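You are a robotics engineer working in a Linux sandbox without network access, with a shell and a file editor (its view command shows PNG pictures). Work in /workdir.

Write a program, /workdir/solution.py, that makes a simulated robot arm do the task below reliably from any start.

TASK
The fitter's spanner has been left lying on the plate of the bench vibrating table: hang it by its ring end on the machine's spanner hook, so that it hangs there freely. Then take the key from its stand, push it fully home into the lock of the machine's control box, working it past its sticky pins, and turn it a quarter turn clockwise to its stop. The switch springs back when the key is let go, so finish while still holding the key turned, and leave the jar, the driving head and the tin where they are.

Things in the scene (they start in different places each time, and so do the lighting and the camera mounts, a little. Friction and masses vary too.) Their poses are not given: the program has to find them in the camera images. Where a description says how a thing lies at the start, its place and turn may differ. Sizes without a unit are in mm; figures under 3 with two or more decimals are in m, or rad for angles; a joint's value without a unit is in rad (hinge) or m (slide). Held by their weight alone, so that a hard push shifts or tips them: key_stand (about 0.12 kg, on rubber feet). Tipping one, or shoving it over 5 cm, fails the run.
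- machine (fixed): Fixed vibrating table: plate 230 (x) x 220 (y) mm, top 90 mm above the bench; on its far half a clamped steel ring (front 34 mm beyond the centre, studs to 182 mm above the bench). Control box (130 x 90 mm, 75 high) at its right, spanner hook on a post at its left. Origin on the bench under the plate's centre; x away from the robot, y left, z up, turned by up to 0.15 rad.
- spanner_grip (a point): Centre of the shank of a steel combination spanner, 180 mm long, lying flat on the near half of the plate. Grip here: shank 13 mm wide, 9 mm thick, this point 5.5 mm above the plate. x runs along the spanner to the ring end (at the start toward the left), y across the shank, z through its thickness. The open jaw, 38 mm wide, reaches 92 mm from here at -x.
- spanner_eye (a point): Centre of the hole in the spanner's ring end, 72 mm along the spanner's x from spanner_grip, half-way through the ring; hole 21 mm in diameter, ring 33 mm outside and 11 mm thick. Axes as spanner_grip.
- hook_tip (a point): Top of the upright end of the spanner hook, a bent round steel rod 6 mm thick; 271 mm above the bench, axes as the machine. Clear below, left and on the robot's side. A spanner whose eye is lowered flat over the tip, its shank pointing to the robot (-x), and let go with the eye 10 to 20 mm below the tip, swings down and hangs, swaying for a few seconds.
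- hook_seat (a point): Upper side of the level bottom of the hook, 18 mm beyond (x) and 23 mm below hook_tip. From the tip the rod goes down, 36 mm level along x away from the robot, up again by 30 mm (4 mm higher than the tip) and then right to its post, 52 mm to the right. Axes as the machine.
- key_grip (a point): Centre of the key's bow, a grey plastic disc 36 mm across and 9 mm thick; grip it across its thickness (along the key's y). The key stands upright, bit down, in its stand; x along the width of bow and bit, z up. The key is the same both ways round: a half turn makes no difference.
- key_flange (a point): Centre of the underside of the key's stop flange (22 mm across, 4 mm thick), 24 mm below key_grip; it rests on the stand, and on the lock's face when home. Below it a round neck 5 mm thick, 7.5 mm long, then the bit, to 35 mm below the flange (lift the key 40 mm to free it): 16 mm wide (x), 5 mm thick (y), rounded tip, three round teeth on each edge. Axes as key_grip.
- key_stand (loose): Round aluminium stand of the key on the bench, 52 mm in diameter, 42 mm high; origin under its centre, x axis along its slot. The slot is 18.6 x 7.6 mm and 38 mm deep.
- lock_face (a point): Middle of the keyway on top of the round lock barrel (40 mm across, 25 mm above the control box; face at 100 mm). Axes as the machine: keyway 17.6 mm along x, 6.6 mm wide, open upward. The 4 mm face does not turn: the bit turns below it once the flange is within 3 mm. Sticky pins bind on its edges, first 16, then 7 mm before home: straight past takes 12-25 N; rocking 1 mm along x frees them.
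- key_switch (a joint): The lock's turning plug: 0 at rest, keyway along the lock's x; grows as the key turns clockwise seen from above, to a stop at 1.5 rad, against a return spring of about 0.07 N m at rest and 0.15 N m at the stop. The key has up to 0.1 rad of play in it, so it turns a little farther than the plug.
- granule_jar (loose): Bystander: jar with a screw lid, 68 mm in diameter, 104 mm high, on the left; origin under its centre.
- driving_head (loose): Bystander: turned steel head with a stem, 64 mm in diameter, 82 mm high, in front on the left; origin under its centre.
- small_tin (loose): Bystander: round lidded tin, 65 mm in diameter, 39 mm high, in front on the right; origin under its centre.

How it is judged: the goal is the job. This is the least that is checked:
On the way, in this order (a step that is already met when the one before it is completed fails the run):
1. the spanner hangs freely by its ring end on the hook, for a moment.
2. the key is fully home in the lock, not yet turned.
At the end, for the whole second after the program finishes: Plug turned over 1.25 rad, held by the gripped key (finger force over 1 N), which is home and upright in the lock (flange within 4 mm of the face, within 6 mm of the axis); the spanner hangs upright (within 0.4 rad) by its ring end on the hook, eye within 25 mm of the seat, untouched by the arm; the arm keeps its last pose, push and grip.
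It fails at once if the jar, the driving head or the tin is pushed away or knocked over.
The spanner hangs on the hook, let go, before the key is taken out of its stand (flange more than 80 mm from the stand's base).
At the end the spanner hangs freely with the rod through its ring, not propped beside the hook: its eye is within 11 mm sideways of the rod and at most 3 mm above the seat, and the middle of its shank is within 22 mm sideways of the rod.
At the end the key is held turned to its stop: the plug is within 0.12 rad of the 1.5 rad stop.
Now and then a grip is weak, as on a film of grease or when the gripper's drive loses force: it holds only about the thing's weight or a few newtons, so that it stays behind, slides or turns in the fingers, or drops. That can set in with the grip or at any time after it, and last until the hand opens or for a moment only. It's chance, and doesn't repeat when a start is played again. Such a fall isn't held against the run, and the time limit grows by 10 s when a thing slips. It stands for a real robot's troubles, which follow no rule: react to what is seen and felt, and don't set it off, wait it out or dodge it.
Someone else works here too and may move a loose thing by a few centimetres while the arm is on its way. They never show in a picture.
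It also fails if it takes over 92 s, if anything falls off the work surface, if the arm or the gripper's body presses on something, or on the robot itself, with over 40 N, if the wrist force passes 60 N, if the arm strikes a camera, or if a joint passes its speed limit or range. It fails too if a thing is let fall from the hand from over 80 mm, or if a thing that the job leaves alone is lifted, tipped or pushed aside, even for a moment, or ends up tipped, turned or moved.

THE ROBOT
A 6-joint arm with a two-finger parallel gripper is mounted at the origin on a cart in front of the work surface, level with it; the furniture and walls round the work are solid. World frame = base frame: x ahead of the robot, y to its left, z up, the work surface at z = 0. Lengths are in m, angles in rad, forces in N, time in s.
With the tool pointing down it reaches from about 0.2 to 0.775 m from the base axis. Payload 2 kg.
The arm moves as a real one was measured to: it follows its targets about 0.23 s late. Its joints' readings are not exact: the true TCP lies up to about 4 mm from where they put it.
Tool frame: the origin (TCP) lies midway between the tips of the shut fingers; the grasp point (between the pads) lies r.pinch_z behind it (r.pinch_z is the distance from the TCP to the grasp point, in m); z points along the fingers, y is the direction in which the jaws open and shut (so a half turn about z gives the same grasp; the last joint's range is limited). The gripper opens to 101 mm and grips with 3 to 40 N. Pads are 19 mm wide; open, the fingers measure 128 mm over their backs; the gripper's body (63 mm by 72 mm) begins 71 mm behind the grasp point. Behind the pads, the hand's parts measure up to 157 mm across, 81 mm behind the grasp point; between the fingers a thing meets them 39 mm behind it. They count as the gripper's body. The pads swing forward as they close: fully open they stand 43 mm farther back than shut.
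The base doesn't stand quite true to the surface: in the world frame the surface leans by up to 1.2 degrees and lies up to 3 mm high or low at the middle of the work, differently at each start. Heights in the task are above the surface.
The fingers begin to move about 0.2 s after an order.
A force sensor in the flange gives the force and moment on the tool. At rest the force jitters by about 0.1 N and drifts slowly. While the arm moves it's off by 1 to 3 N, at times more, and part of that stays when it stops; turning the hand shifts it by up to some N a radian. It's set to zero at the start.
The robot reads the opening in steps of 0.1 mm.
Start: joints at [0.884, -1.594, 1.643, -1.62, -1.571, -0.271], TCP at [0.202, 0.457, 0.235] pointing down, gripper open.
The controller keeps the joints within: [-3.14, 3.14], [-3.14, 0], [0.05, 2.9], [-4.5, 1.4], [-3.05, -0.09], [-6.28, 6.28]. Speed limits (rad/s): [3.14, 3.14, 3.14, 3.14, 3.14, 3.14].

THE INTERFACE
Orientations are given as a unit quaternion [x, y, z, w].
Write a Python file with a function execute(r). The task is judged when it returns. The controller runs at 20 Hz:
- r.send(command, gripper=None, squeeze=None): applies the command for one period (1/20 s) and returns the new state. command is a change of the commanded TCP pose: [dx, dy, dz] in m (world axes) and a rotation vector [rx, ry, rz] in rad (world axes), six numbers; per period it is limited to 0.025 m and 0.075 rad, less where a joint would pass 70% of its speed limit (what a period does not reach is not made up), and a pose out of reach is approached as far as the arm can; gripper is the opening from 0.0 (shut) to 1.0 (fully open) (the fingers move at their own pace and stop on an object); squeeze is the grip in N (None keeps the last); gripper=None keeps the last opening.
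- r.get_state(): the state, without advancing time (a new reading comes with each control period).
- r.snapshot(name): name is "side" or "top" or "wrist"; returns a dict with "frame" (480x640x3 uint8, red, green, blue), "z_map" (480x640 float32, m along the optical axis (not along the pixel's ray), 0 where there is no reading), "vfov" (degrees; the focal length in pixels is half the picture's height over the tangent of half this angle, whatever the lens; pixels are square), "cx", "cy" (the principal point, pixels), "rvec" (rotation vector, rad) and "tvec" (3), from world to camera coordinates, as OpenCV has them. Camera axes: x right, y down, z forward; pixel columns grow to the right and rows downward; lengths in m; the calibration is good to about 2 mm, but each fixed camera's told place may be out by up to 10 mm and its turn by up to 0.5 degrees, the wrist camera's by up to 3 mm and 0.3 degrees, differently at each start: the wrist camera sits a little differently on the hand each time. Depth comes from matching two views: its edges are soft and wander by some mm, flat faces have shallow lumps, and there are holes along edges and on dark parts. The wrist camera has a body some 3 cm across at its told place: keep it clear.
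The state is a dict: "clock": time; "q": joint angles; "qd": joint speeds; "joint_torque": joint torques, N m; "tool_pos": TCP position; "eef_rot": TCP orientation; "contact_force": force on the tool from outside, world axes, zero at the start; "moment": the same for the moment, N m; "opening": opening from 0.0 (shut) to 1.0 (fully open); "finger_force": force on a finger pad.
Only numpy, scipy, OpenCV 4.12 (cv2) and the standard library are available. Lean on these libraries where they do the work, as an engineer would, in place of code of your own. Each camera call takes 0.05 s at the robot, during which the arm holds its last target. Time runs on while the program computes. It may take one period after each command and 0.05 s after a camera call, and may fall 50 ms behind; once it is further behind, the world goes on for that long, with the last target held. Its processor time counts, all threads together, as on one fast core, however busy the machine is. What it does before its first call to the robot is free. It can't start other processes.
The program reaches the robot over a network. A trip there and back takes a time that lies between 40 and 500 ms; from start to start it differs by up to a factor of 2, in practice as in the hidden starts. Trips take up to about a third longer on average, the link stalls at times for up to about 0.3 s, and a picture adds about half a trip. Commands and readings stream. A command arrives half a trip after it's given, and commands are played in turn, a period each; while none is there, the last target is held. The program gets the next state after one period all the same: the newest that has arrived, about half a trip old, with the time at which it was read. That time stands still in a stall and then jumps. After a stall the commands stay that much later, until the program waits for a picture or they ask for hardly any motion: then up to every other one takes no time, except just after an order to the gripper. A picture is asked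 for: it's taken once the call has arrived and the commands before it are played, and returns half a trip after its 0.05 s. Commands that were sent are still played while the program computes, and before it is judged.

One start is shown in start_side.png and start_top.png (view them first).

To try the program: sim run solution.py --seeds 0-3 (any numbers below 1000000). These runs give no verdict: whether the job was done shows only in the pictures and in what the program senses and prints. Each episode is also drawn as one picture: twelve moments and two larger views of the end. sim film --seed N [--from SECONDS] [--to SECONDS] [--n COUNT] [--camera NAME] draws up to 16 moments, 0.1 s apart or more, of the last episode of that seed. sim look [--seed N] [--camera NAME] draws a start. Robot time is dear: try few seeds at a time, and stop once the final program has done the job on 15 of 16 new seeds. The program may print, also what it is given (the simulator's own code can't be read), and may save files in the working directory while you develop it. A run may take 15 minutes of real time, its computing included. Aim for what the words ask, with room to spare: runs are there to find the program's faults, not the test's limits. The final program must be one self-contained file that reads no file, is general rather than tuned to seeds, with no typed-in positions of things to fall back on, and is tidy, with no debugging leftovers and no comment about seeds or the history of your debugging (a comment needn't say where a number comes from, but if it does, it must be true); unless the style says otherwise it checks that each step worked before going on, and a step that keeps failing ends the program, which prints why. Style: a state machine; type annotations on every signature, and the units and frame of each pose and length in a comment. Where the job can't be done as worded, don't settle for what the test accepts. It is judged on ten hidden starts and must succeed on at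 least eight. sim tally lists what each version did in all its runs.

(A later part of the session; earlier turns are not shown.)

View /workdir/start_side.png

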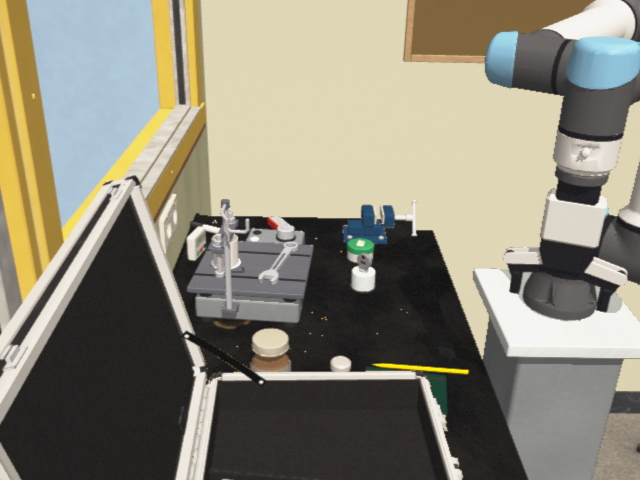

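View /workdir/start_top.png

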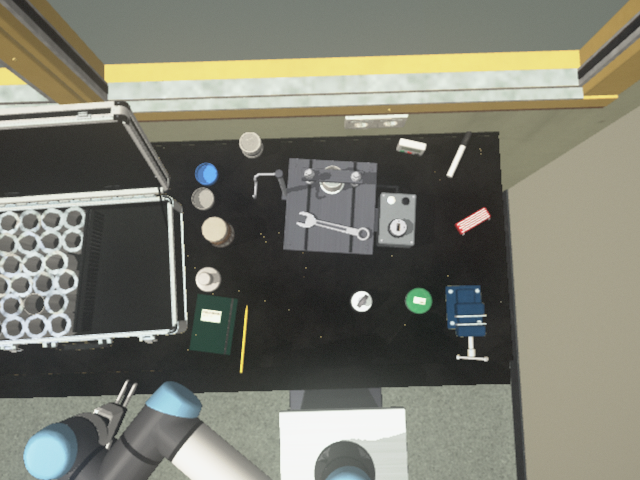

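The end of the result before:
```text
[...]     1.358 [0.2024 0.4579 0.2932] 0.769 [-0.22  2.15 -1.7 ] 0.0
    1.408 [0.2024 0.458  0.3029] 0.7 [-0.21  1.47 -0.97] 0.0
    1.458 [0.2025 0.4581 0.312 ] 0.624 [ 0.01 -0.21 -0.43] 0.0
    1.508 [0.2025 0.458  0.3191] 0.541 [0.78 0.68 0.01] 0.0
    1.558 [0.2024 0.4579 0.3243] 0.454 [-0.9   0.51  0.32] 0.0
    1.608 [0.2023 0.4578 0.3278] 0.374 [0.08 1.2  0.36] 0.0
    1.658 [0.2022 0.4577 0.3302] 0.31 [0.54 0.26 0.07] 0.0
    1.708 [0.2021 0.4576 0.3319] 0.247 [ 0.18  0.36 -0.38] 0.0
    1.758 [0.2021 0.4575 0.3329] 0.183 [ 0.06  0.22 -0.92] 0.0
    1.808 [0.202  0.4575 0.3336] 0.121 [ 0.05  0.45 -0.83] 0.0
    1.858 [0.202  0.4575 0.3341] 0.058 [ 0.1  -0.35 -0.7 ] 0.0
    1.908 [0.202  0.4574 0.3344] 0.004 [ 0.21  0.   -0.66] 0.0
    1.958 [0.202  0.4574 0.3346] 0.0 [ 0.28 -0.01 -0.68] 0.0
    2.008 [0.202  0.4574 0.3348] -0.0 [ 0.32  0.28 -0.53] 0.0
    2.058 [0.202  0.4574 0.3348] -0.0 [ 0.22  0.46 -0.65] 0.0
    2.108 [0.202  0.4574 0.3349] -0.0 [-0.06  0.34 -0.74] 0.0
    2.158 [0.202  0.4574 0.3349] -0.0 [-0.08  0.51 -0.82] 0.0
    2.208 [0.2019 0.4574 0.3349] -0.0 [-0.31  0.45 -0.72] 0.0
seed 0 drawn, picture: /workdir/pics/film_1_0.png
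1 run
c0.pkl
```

```bash
cd /workdir; cat > dev/u.py <<'E'
import numpy as np, cv2, pickle
from scipy.spatial.transform import Rotation as R
def cloud(w):
    z=w['z_map']; f=240/np.tan(np.radians(w['vfov'])/2)
    v,u=np.mgrid[:480,:640]
    P=np.dstack([(u-w['cx'])/f*z,(v-w['cy'])/f*z,z])
    Rc=R.from_rotvec(w['rvec']).as_matrix()
    W=(P-w['tvec'])@Rc; W[z==0]=np.nan
    return W
def hmap(w,lo=-0.02,hi=0.3):
    W=cloud(w); h=np.clip((W[...,2]-lo)/(hi-lo),0,1)
    im=cv2.applyColorMap((np.nan_to_num(h)*255).astype(np.uint8),cv2.COLORMAP_TURBO); im[np.isnan(h)]=0
    return im
def bgr(w): return np.ascontiguousarray(w['frame'][...,::-1])
E
python3 -c "
import sys; sys.path.insert(0,'dev')
from u import *
d=pickle.load(open('data/c0.pkl','rb'))
t=d['top']
a=np.hstack([cv2.resize(x[90:400,130:530],None,fx=2.4,fy=2.4,interpolation=cv2.INTER_NEAREST) for x in (bgr(t),hmap(t))])
b=np.hstack([bgr(d['w2']),hmap(d['w2'],0,0.45),hmap(d['side'])])
cv2.imwrite('m.png',np.vstack([a,b]))
W=cloud(t)
for n,(u,v) in dict(plate=(350,205),lock=(415,230),stand=(296,272),hook=(277,186),wall=(350,125),case=(170,180)).items(): print(n,W[v,u])
"
```

View /workdir/m.png

```text
plate [ 0.65340151 -0.00582889  0.09357643]
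lock [ 0.59010883 -0.16275318  0.10370077]
stand [0.49017931 0.12777978 0.06445399]
hook [nan nan nan]
wall [ 0.86280049 -0.00812967  0.06751624]
case [0.70853554 0.42860326 0.13293854]
```

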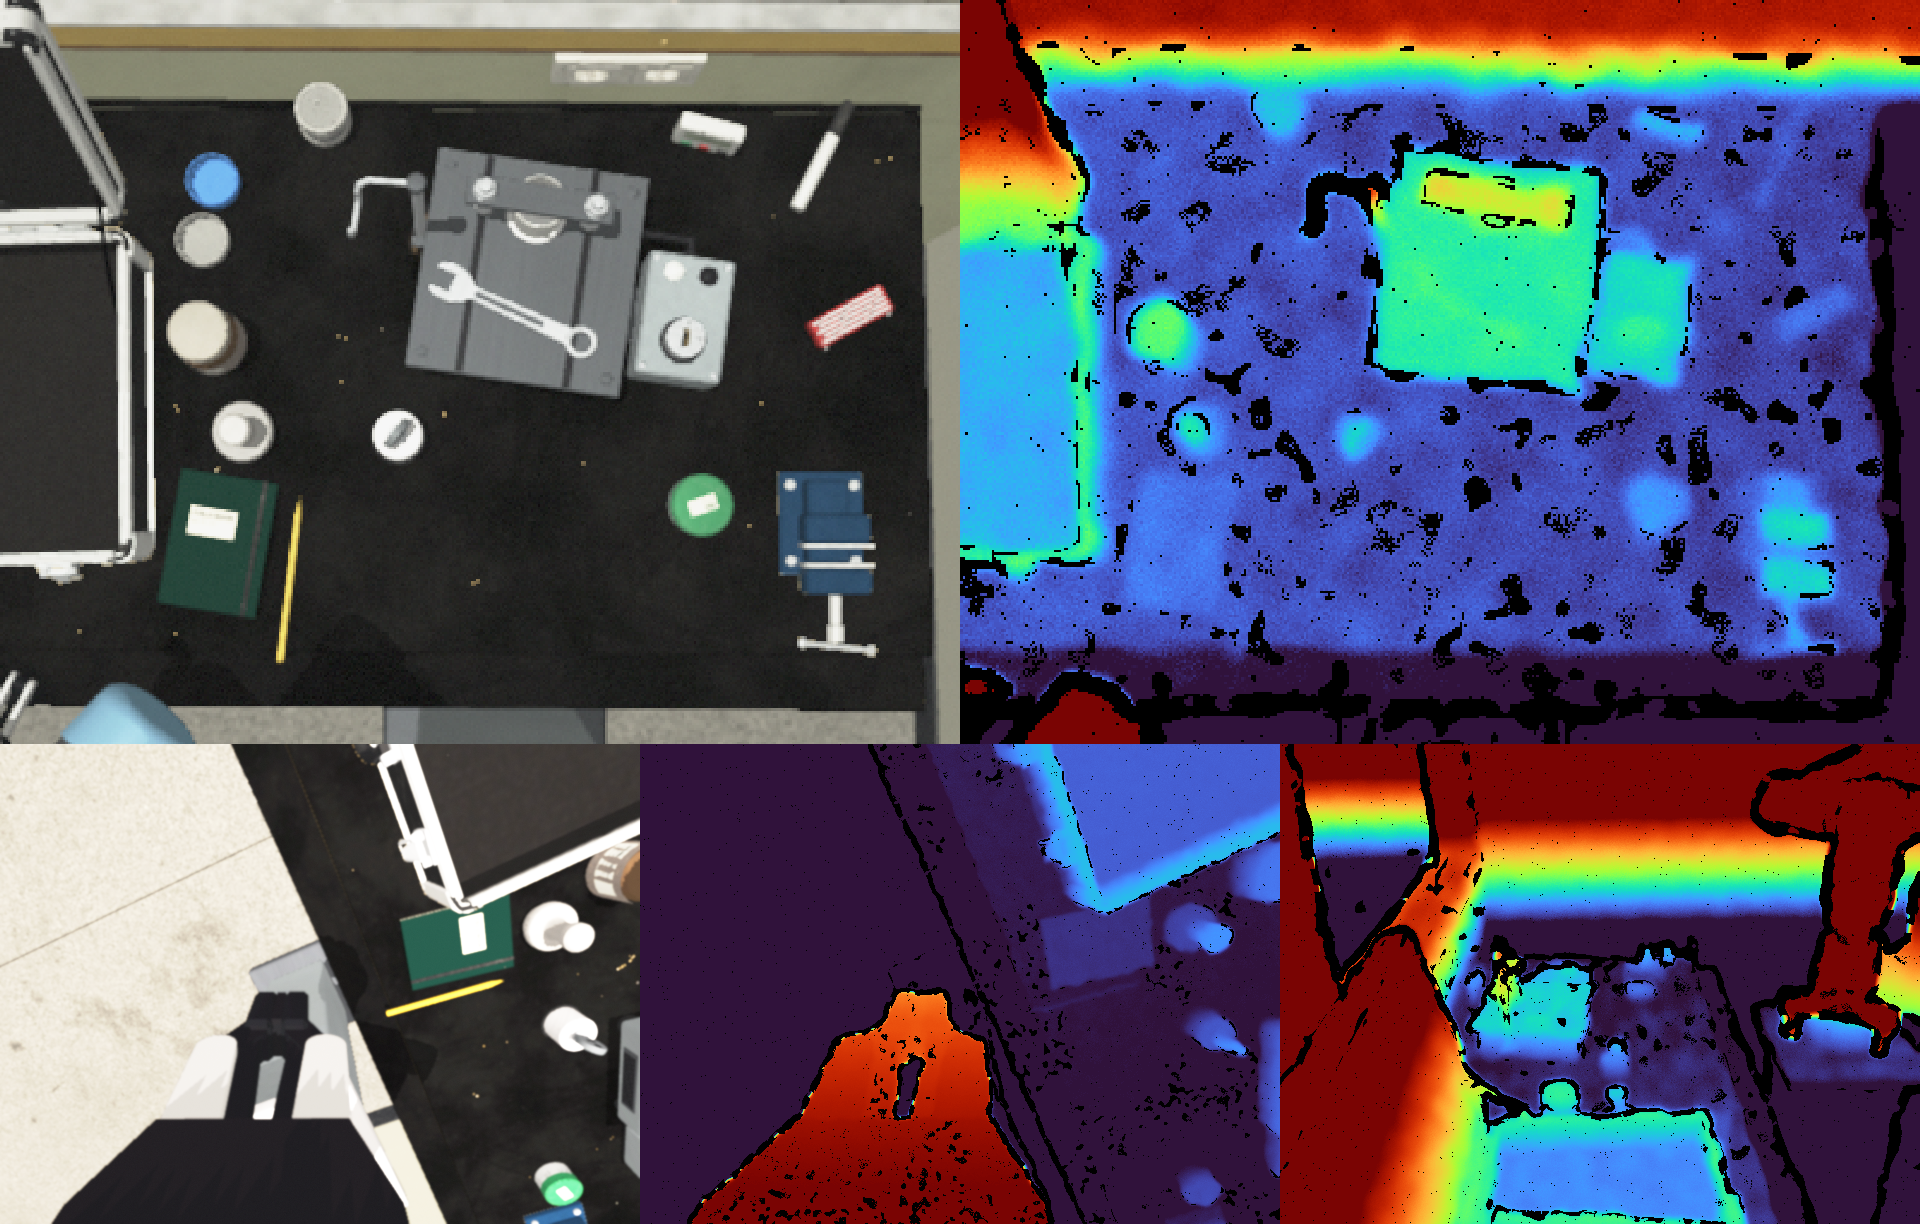

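```bash
cd /workdir; cat >> dev/u.py <<'E'
def hit(w,u,v,z):
    f=240/np.tan(np.radians(w['vfov'])/2)
    Rc=R.from_rotvec(w['rvec']).as_matrix(); c=-Rc.T@w['tvec']
    d=Rc.T@np.array([(u-w['cx'])/f,(v-w['cy'])/f,1]); return c+d*(z-c[2])/d[2]
E
python3 -c "
import sys; sys.path.insert(0,'dev')
from u import *
d=pickle.load(open('data/c0.pkl','rb'))
t=d['top']
for n,(u,v,z) in dict(c1=(438,148,.09),c2=(649,178,.09),c3=(620,397,.09),c4=(406,366,.09),eye=(581,342,.097),jaw=(447,281,.097),lock=(685,337,.1),key=(399,433,.07),tip=(352,234,.271)).items(): print(n,hit(t,130+u/2.4-.5,90+v/2.4-.5,z))
"
cat > dev/cap1.py <<'E'
import numpy as np, pickle
from scipy.spatial.transform import Rotation as R
def down(y): return R.from_euler('z',y)*R.from_euler('x',np.pi)
class A:
    def __init__(s,r):
        s.r=r; s.s=r.get_state(); s.p=s.s['tool_pos'].copy(); s.y=1.155; s.out={}
    def go(s,p,y,v=0.3,g=None,sq=None,wait=16):
        p=np.array(p,float); d=p-s.p; dy=y-s.y
        n=int(max(np.linalg.norm(d)/v,abs(dy)/0.9,0.3)*20*1.5)+1
        t=np.linspace(0,1,n+1); w=np.diff(3*t**2-2*t**3)
        for k in w: s.s=s.r.send([*(d*k),0,0,dy*k],gripper=g,squeeze=sq)
        for i in range(wait): s.s=s.r.send([0]*6)
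        s.p=p; s.y=y
        print(round(s.s['clock'],2),np.round(s.s['tool_pos']-p,4),np.round((R.from_quat(s.s['eef_rot'])*down(y).inv()).as_rotvec(),4),np.round(s.s['contact_force'],1),np.round(s.s['q'],2))
    def snap(s,n,c='wrist'):
        w=s.r.snapshot(c); w['s']=s.r.get_state(); s.out[n]=w
        if c=='wrist':
            Rc=R.from_rotvec(w['rvec']).as_matrix(); pc=-Rc.T@w['tvec']; Rt=R.from_quat(w['s']['eef_rot']).as_matrix()
            print(n,'cam in tool',Rt.T@(pc-w['s']['tool_pos']))
E
```

```text
c1 [0.78953194 0.08776115 0.09      ]
c2 [ 0.7573445  -0.13021632  0.09      ]
c3 [ 0.53056138 -0.09770216  0.09      ]
c4 [0.56251409 0.12027349 0.09      ]
eye [ 0.58613958 -0.05795736  0.097     ]
jaw [0.64906283 0.07831292 0.097     ]
lock [ 0.59075678 -0.16314058  0.1       ]
key [0.4950744  0.12815254 0.07      ]
tip [0.66388251 0.16139488 0.271     ]
```

```bash
cd /workdir; cat >> dev/cap1.py <<'E'
def execute(r):
    a=A(r); a.snap('top','top')
    a.go([0.3,0.3,0.33],0.6,wait=0)
    a.go([0.56,0.0,0.33],-0.14); a.snap('over')
    a.go([0.616,0.007,0.22],-2.0); a.snap('sp1')
    a.go([0.616,0.007,0.15],-2.0,g=0.4); a.snap('sp2')
    a.go([0.56,0.007,0.32],-1.0,g=0.13,wait=0)
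    a.go([0.56,0.175,0.31],-0.14); a.snap('h1')
    a.go([0.592,0.172,0.29],-0.14); a.snap('h2')
    a.go([0.53,0.172,0.29],-0.14); a.snap('h3')
    a.go([0.495,0.128,0.18],-0.14,g=1); a.snap('k1')
    a.go([0.495,0.128,0.12],-0.8,g=0.4); a.snap('k2')
    a.go([0.495,0.128,0.22],-0.14,wait=0)
    a.go([0.57,-0.163,0.22],-0.14,g=0.09); a.snap('l1')
    a.go([0.59,-0.163,0.16],-0.14); a.snap('l2')
    a.go([0.55,-0.157,0.16],-0.14); a.snap('l3')
    pickle.dump(a.out,open('/workdir/data/c1.pkl','wb'))
E
sim run dev/cap1.py --seeds 0
python3 -c "
import sys; sys.path.insert(0,'dev')
from u import *
d=pickle.load(open('data/c1.pkl','rb'))
for f,ks in (('m.png',['over','sp1','sp2','h1','h2','h3']),('m2.png',['k1','k2','l1','l2','l3','l3'])):
  rows=[]
  for i in (0,3):
    rows.append(np.hstack([bgr(d[k]) for k in ks[i:i+3]])); rows.append(np.hstack([hmap(d[k],-0.02,0.3 if f=='m.png' else .15) for k in ks[i:i+3]]))
  cv2.imwrite(f,np.vstack(rows))
"
```

View /workdir/m.png

View /workdir/m2.png

```text
seed 0: ran (29.55 s)
  peaks (forces smoothed over 0.04 s; joint_speed as a share of its limit): {'wrist_N': 0.96, 'joint_speed': 0.29}
  printed:
    1.24 [-0.0264  0.0454 -0.0269] [ 1.000e-04 -2.000e-04  1.586e-01] [ 0.7  0.4 -0.3] [ 0.59 -1.73  1.59 -1.43 -1.57 -0.17]
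    4.04 [-0.0001  0.0001 -0.    ] [0.     0.     0.0002] [ 3.9 -4.  -0.1] [-0.24 -1.43  1.22 -1.37 -1.57 -0.1 ]
    over cam in tool [ 0.08009758  0.01783567 -0.17279064]
    8.21 [-0. -0.  0.] [-0.      0.      0.0002] [-2.  -9.7  0.5] [-0.21 -1.31  1.36 -1.62 -1.57  1.79]
    sp1 cam in tool [ 0.08010986  0.01784828 -0.17279295]
    9.78 [-0.     -0.      0.0001] [ 0.  0. -0.] [ -2.2 -10.3   0.4] [-0.21 -1.29  1.51 -1.8  -1.57  1.79]
    sp2 cam in tool [ 0.08010144  0.0178498  -0.17281373]
    11.74 [ 0.0074 -0.0001 -0.0214] [-1.000e-04 -3.000e-04 -1.272e-01] [  2.9 -11.2   0. ] [-0.23 -1.42  1.3  -1.45 -1.57  0.9 ]
    13.99 [-0.     -0.0001  0.    ] [-0.     -0.     -0.0003] [ 4.1 -4.9  0.3] [ 0.07 -1.37  1.21 -1.41 -1.57  0.21]
    h1 cam in tool [ 0.08010629  0.01786553 -0.17279449]
    15.56 [-0.0001  0.      0.    ] [-0.  0. -0.] [ 3.6 -4.9  0.2] [ 0.06 -1.3   1.17 -1.44 -1.57  0.2 ]
    h2 cam in tool [ 0.08009321  0.01784735 -0.17280252]
    17.12 [0.0001 0.     0.    ] [-0. -0.  0.] [ 4.6 -4.5  0.2] [ 0.07 -1.45  1.35 -1.47 -1.57  0.21]
    h3 cam in tool [ 0.08012826  0.01784306 -0.17279735]
    18.82 [0.     0.0001 0.0001] [-0.  0. -0.] [ 4.2 -4.2  0.1] [-0.01 -1.55  1.74 -1.76 -1.57  0.13]
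    k1 cam in tool [ 0.08011563  0.0178378  -0.17282406]
    21.03 [-0.  0.  0.] [-0.      0.      0.0004] [ 3.3 -7.5  0.3] [-0.01 -1.51  1.86 -1.92 -1.57  0.79]
    k2 cam in tool [ 0.08010835  0.01784379 -0.17280319]
    22.44 [ 0.0004 -0.     -0.0247] [ 0.     -0.0002 -0.1633] [ 3.4 -4.5 -0.4] [-0.01 -1.56  1.71 -1.72 -1.57  0.29]
    24.79 [-0.      0.0001 -0.    ] [ 0.  0. -0.] [ 3.6 -4.   0.1] [-0.51 -1.37  1.43 -1.64 -1.57 -0.37]
    l1 cam in tool [ 0.08010026  0.01783026 -0.17278752]
    26.35 [-0.      0.      0.0001] [0. 0. 0.] [ 4.1 -4.6  0.3] [-0.49 -1.3   1.5  -1.77 -1.57 -0.35]
    l2 cam in tool [ 0.08010023  0.01784622 -0.17281252]
    27.92 [ 0.0004 -0.0001  0.    ] [-0. -0. -0.] [ 4.3 -4.6  0. ] [-0.51 -1.39  1.62 -1.8  -1.57 -0.37]
    l3 cam in tool [ 0.08018027  0.01784799 -0.17279777]
seed 0 drawn, picture: /workdir/pics/film_2_0.png
1 run
```

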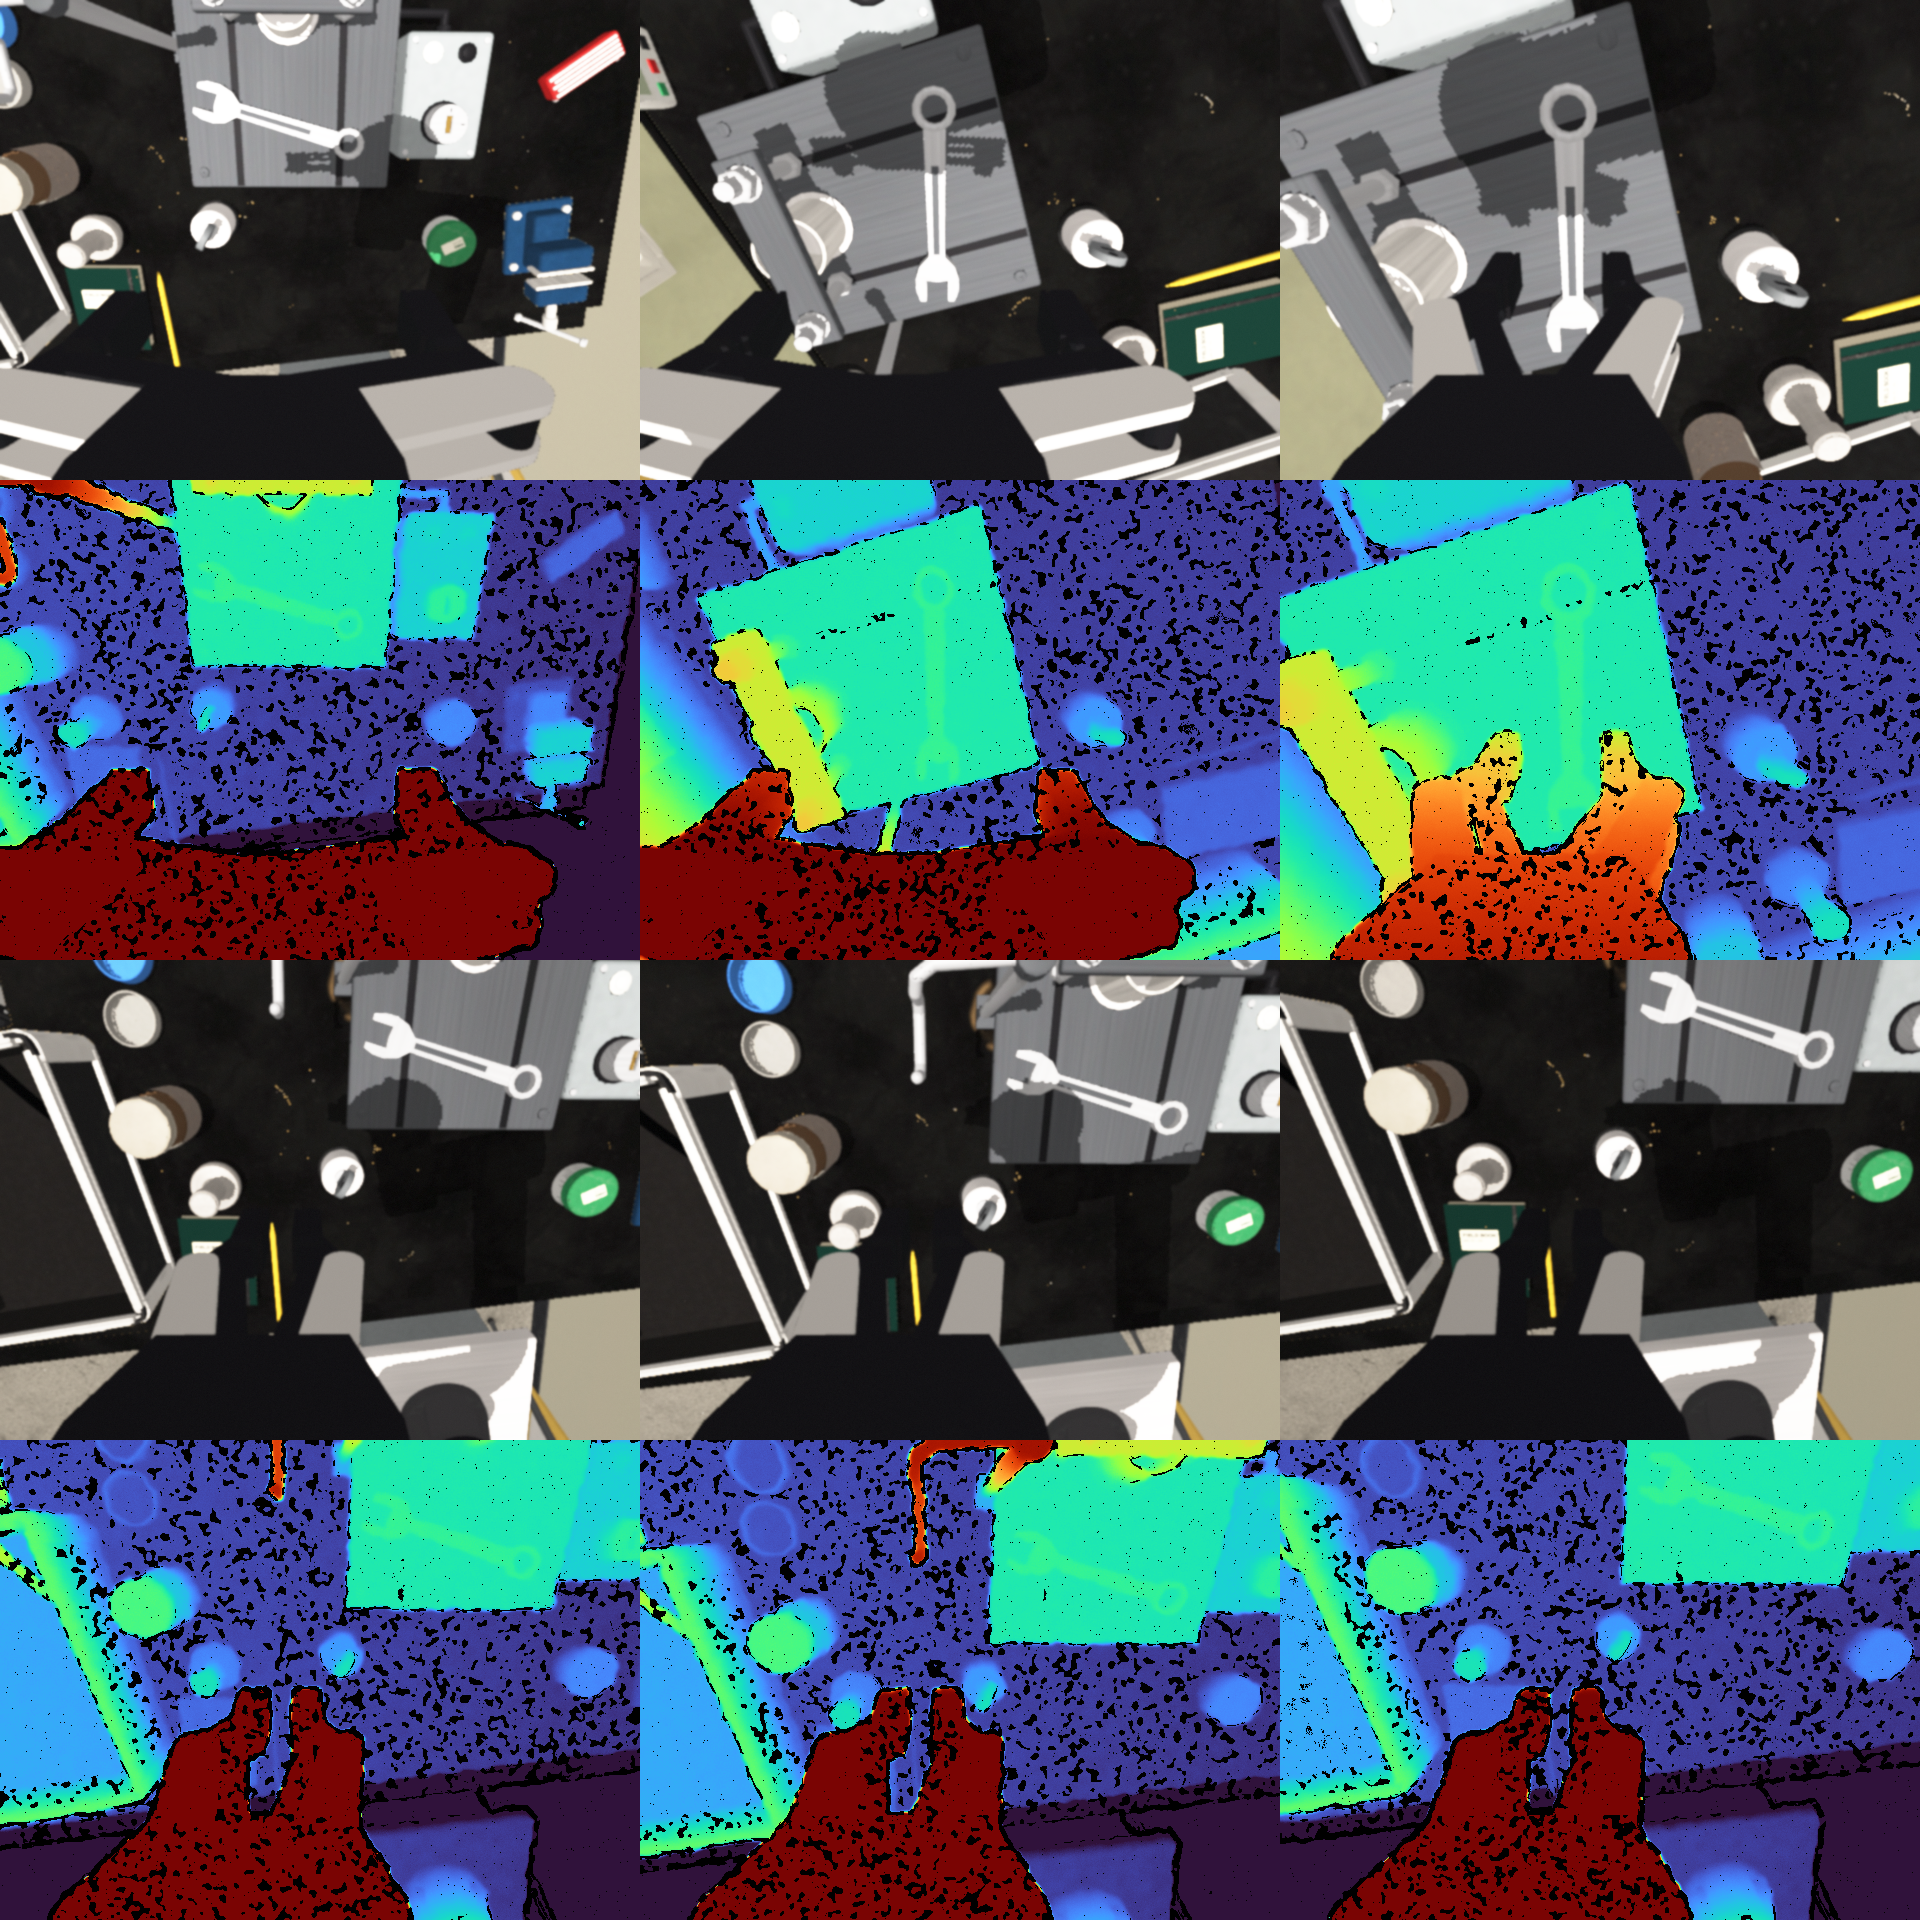

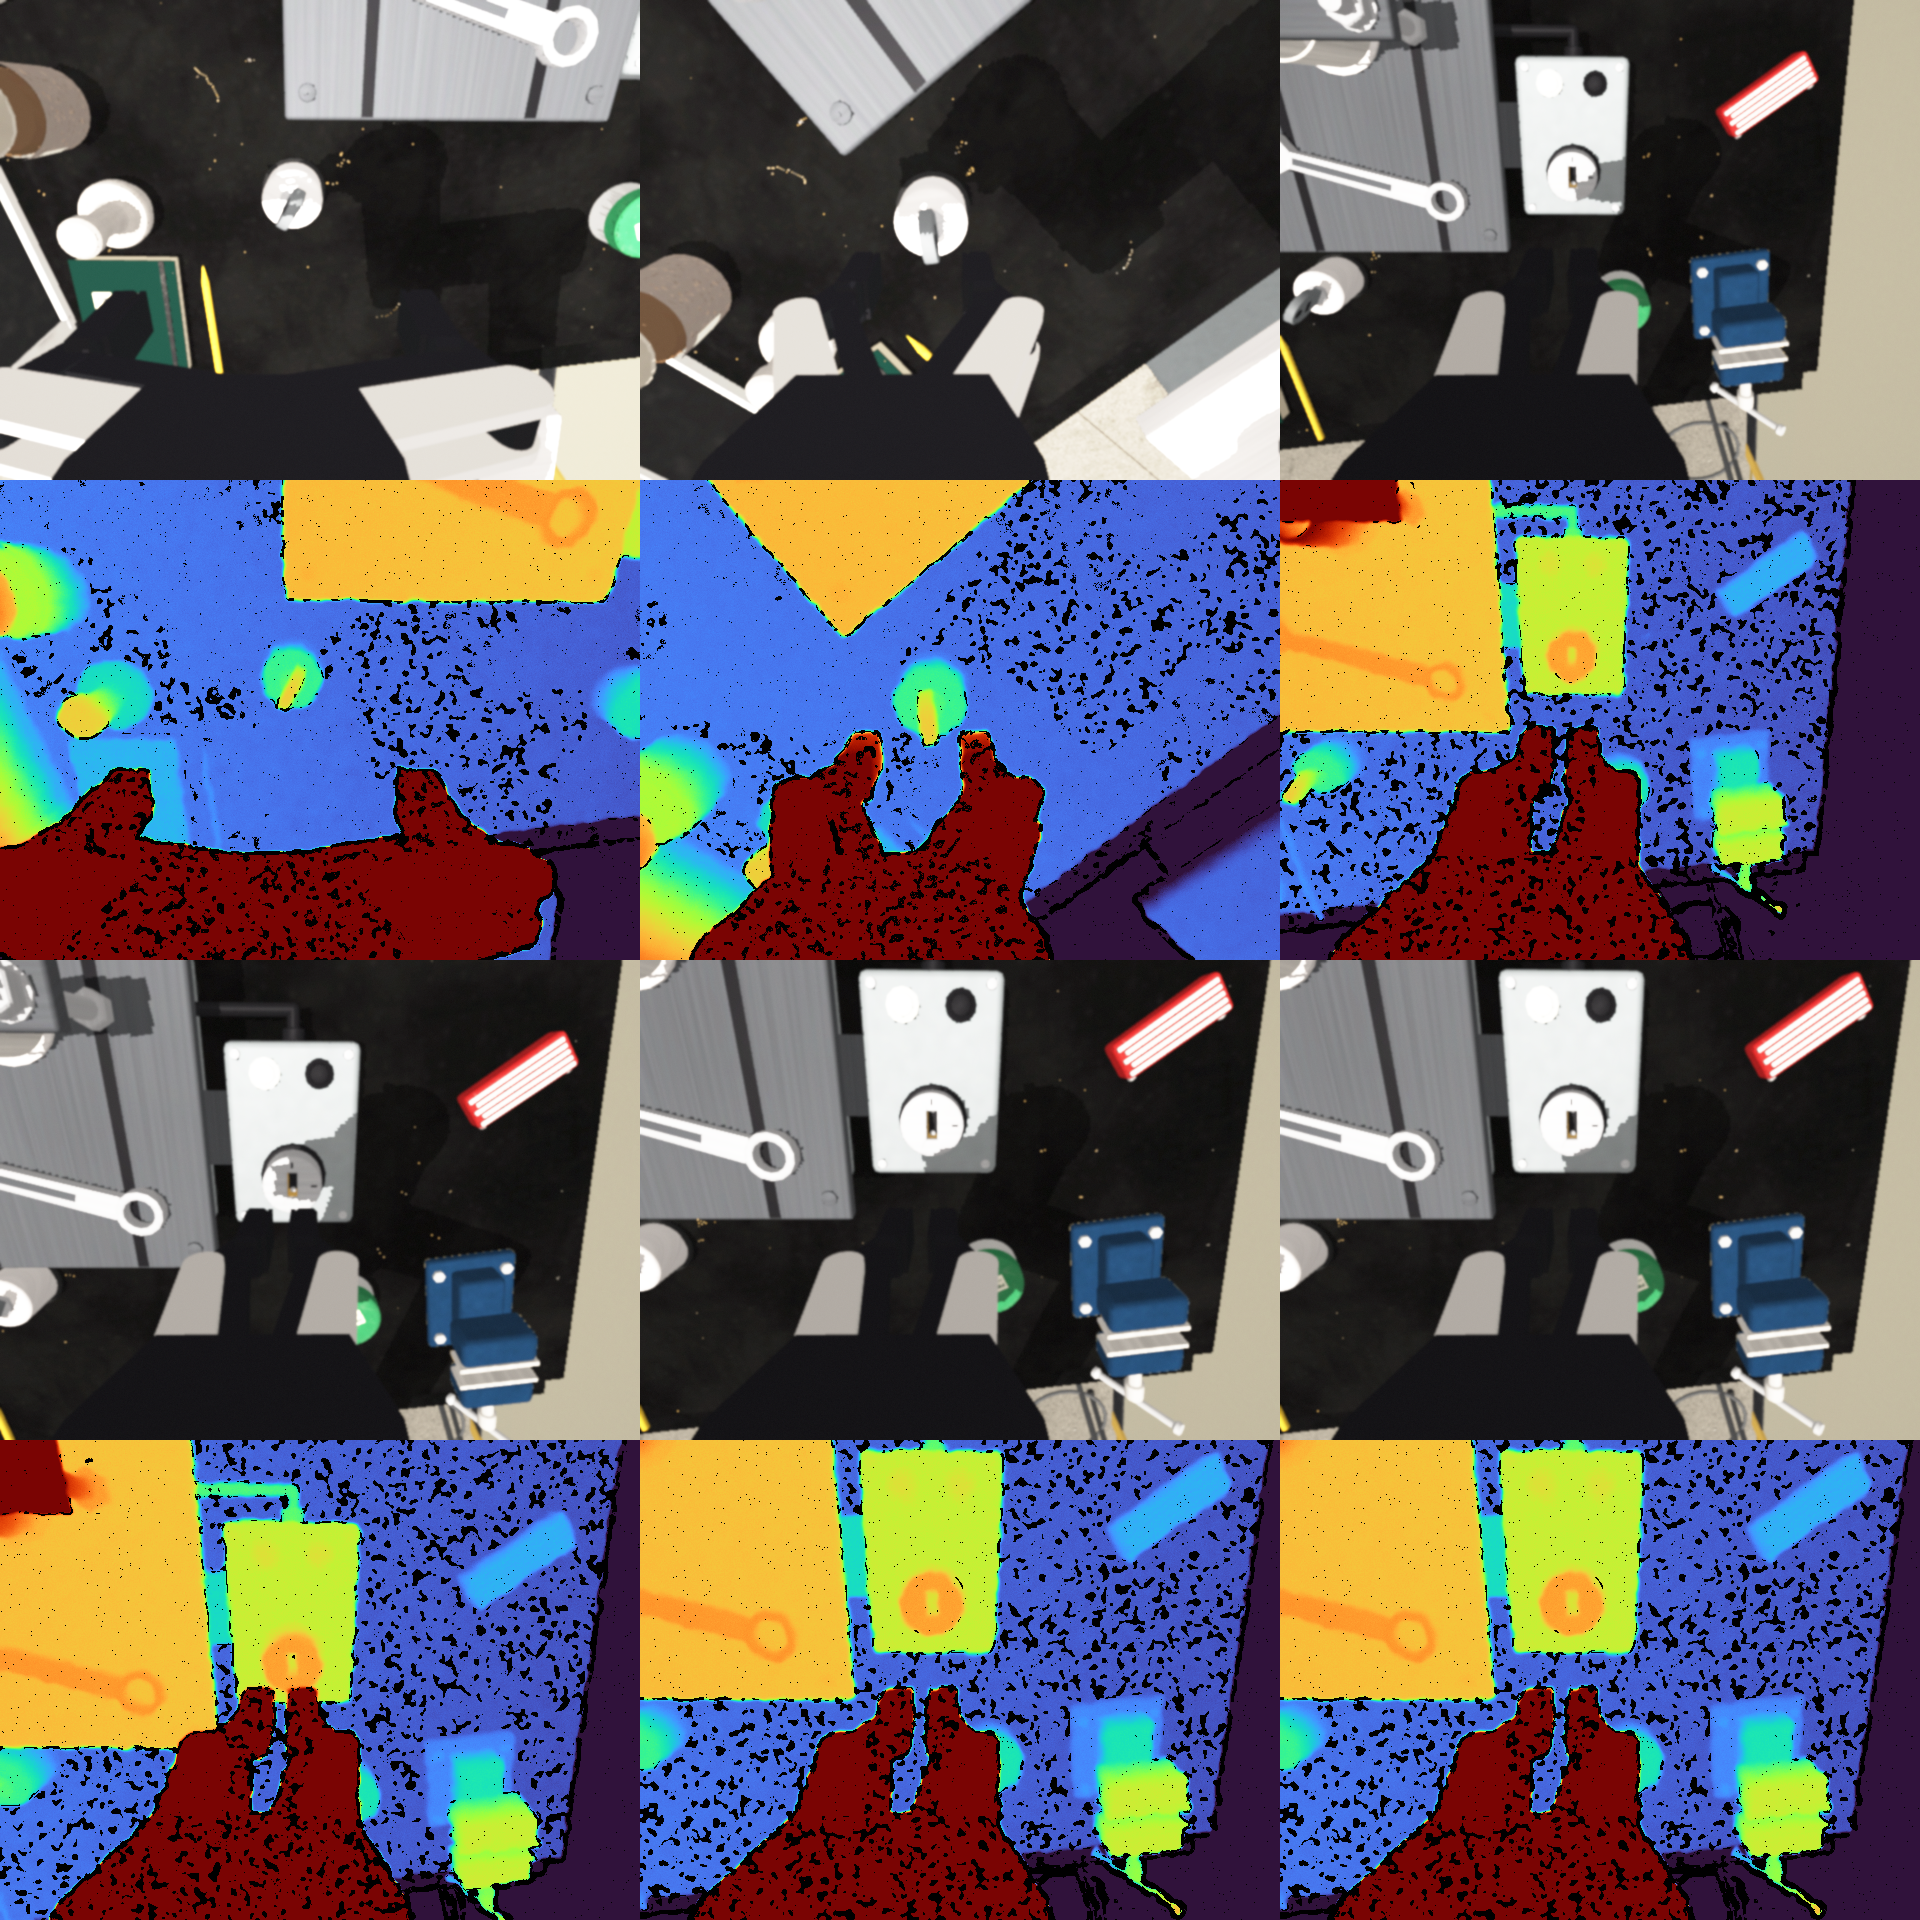

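```bash
cd /workdir; cat >> dev/u.py <<'E'
def proj(w,P):
    f=240/np.tan(np.radians(w['vfov'])/2)
    C=P@R.from_rotvec(w['rvec']).as_matrix().T+w['tvec']
    return np.stack([C[...,0]/C[...,2]*f+w['cx'],C[...,1]/C[...,2]*f+w['cy']],-1)
def crop(w,u,v,h,lo,hi,s=480):
    sl=np.s_[max(v-h,0):max(v-h,0)+2*h,u-h:u+h]
    return np.vstack([cv2.resize(x[sl],(s,s),interpolation=cv2.INTER_NEAREST) for x in (bgr(w),hmap(w,lo,hi))])
E
python3 -c "
import sys; sys.path.insert(0,'dev')
from u import *
d=pickle.load(open('data/c1.pkl','rb'))
a=np.hstack([crop(d['sp2'],290,130,60,.085,.108),crop(d['k2'],290,220,55,.03,.09),crop(d['l3'],292,162,45,.07,.105),crop(d['h2'],280,55,40,.24,.28)])
b=np.hstack([crop(d['sp1'],295,200,130,.085,.108),crop(d['k1'],290,200,55,.03,.09),crop(d['l2'],292,222,45,.07,.105),crop(d['l2'],280,270,55,.15,.2)])
cv2.imwrite('m.png',np.vstack([a,b]))
for k in ['over','sp1','sp2','h2','k1','l1','l3']:
  W=cloud(d[k]).reshape(-1,3); W=W[np.isfinite(W[:,0])]
  for nm,m in (('plate',(abs(W[:,2]-.09)<.007)&(abs(W[:,0]-.65)<.1)&(abs(W[:,1])<.1)),('bench',(abs(W[:,2])<.012)&(abs(W[:,0]-.58)<.2)&(abs(W[:,1])<.3))):
    P=W[m]
    if len(P)<500: continue
    for i in range(4):
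      A=np.c_[P[:,0]-.62,P[:,1],np.ones(len(P))]; c=np.linalg.lstsq(A,P[:,2],rcond=None)[0]; e=P[:,2]-A@c; P=P[abs(e)<2.5*e.std()]
    print(k,nm,np.round(c,4),round(e.std(),5))
"
```

View /workdir/m.png

```text
over plate [0.0011 0.0147 0.0911] 0.00091
over bench [0.0013 0.0145 0.0006] 0.00104
sp1 plate [0.0072 0.0107 0.0914] 0.00076
sp1 bench [0.0072 0.0102 0.0009] 0.00086
sp2 plate [0.0075 0.0108 0.0917] 0.00069
sp2 bench [0.0072 0.01   0.0012] 0.00077
h2 plate [0.0021 0.0156 0.0903] 0.00086
h2 bench [ 0.0015  0.016  -0.0003] 0.00097
k1 plate [0.0025 0.0148 0.0917] 0.00075
k1 bench [0.0012 0.0156 0.0011] 0.0008
l1 plate [0.0008 0.0133 0.092 ] 0.00076
l1 bench [0.0011 0.0139 0.0015] 0.00091
l3 plate [0.0009 0.0133 0.0924] 0.0007
l3 bench [0.0015 0.0141 0.002 ] 0.00081
```

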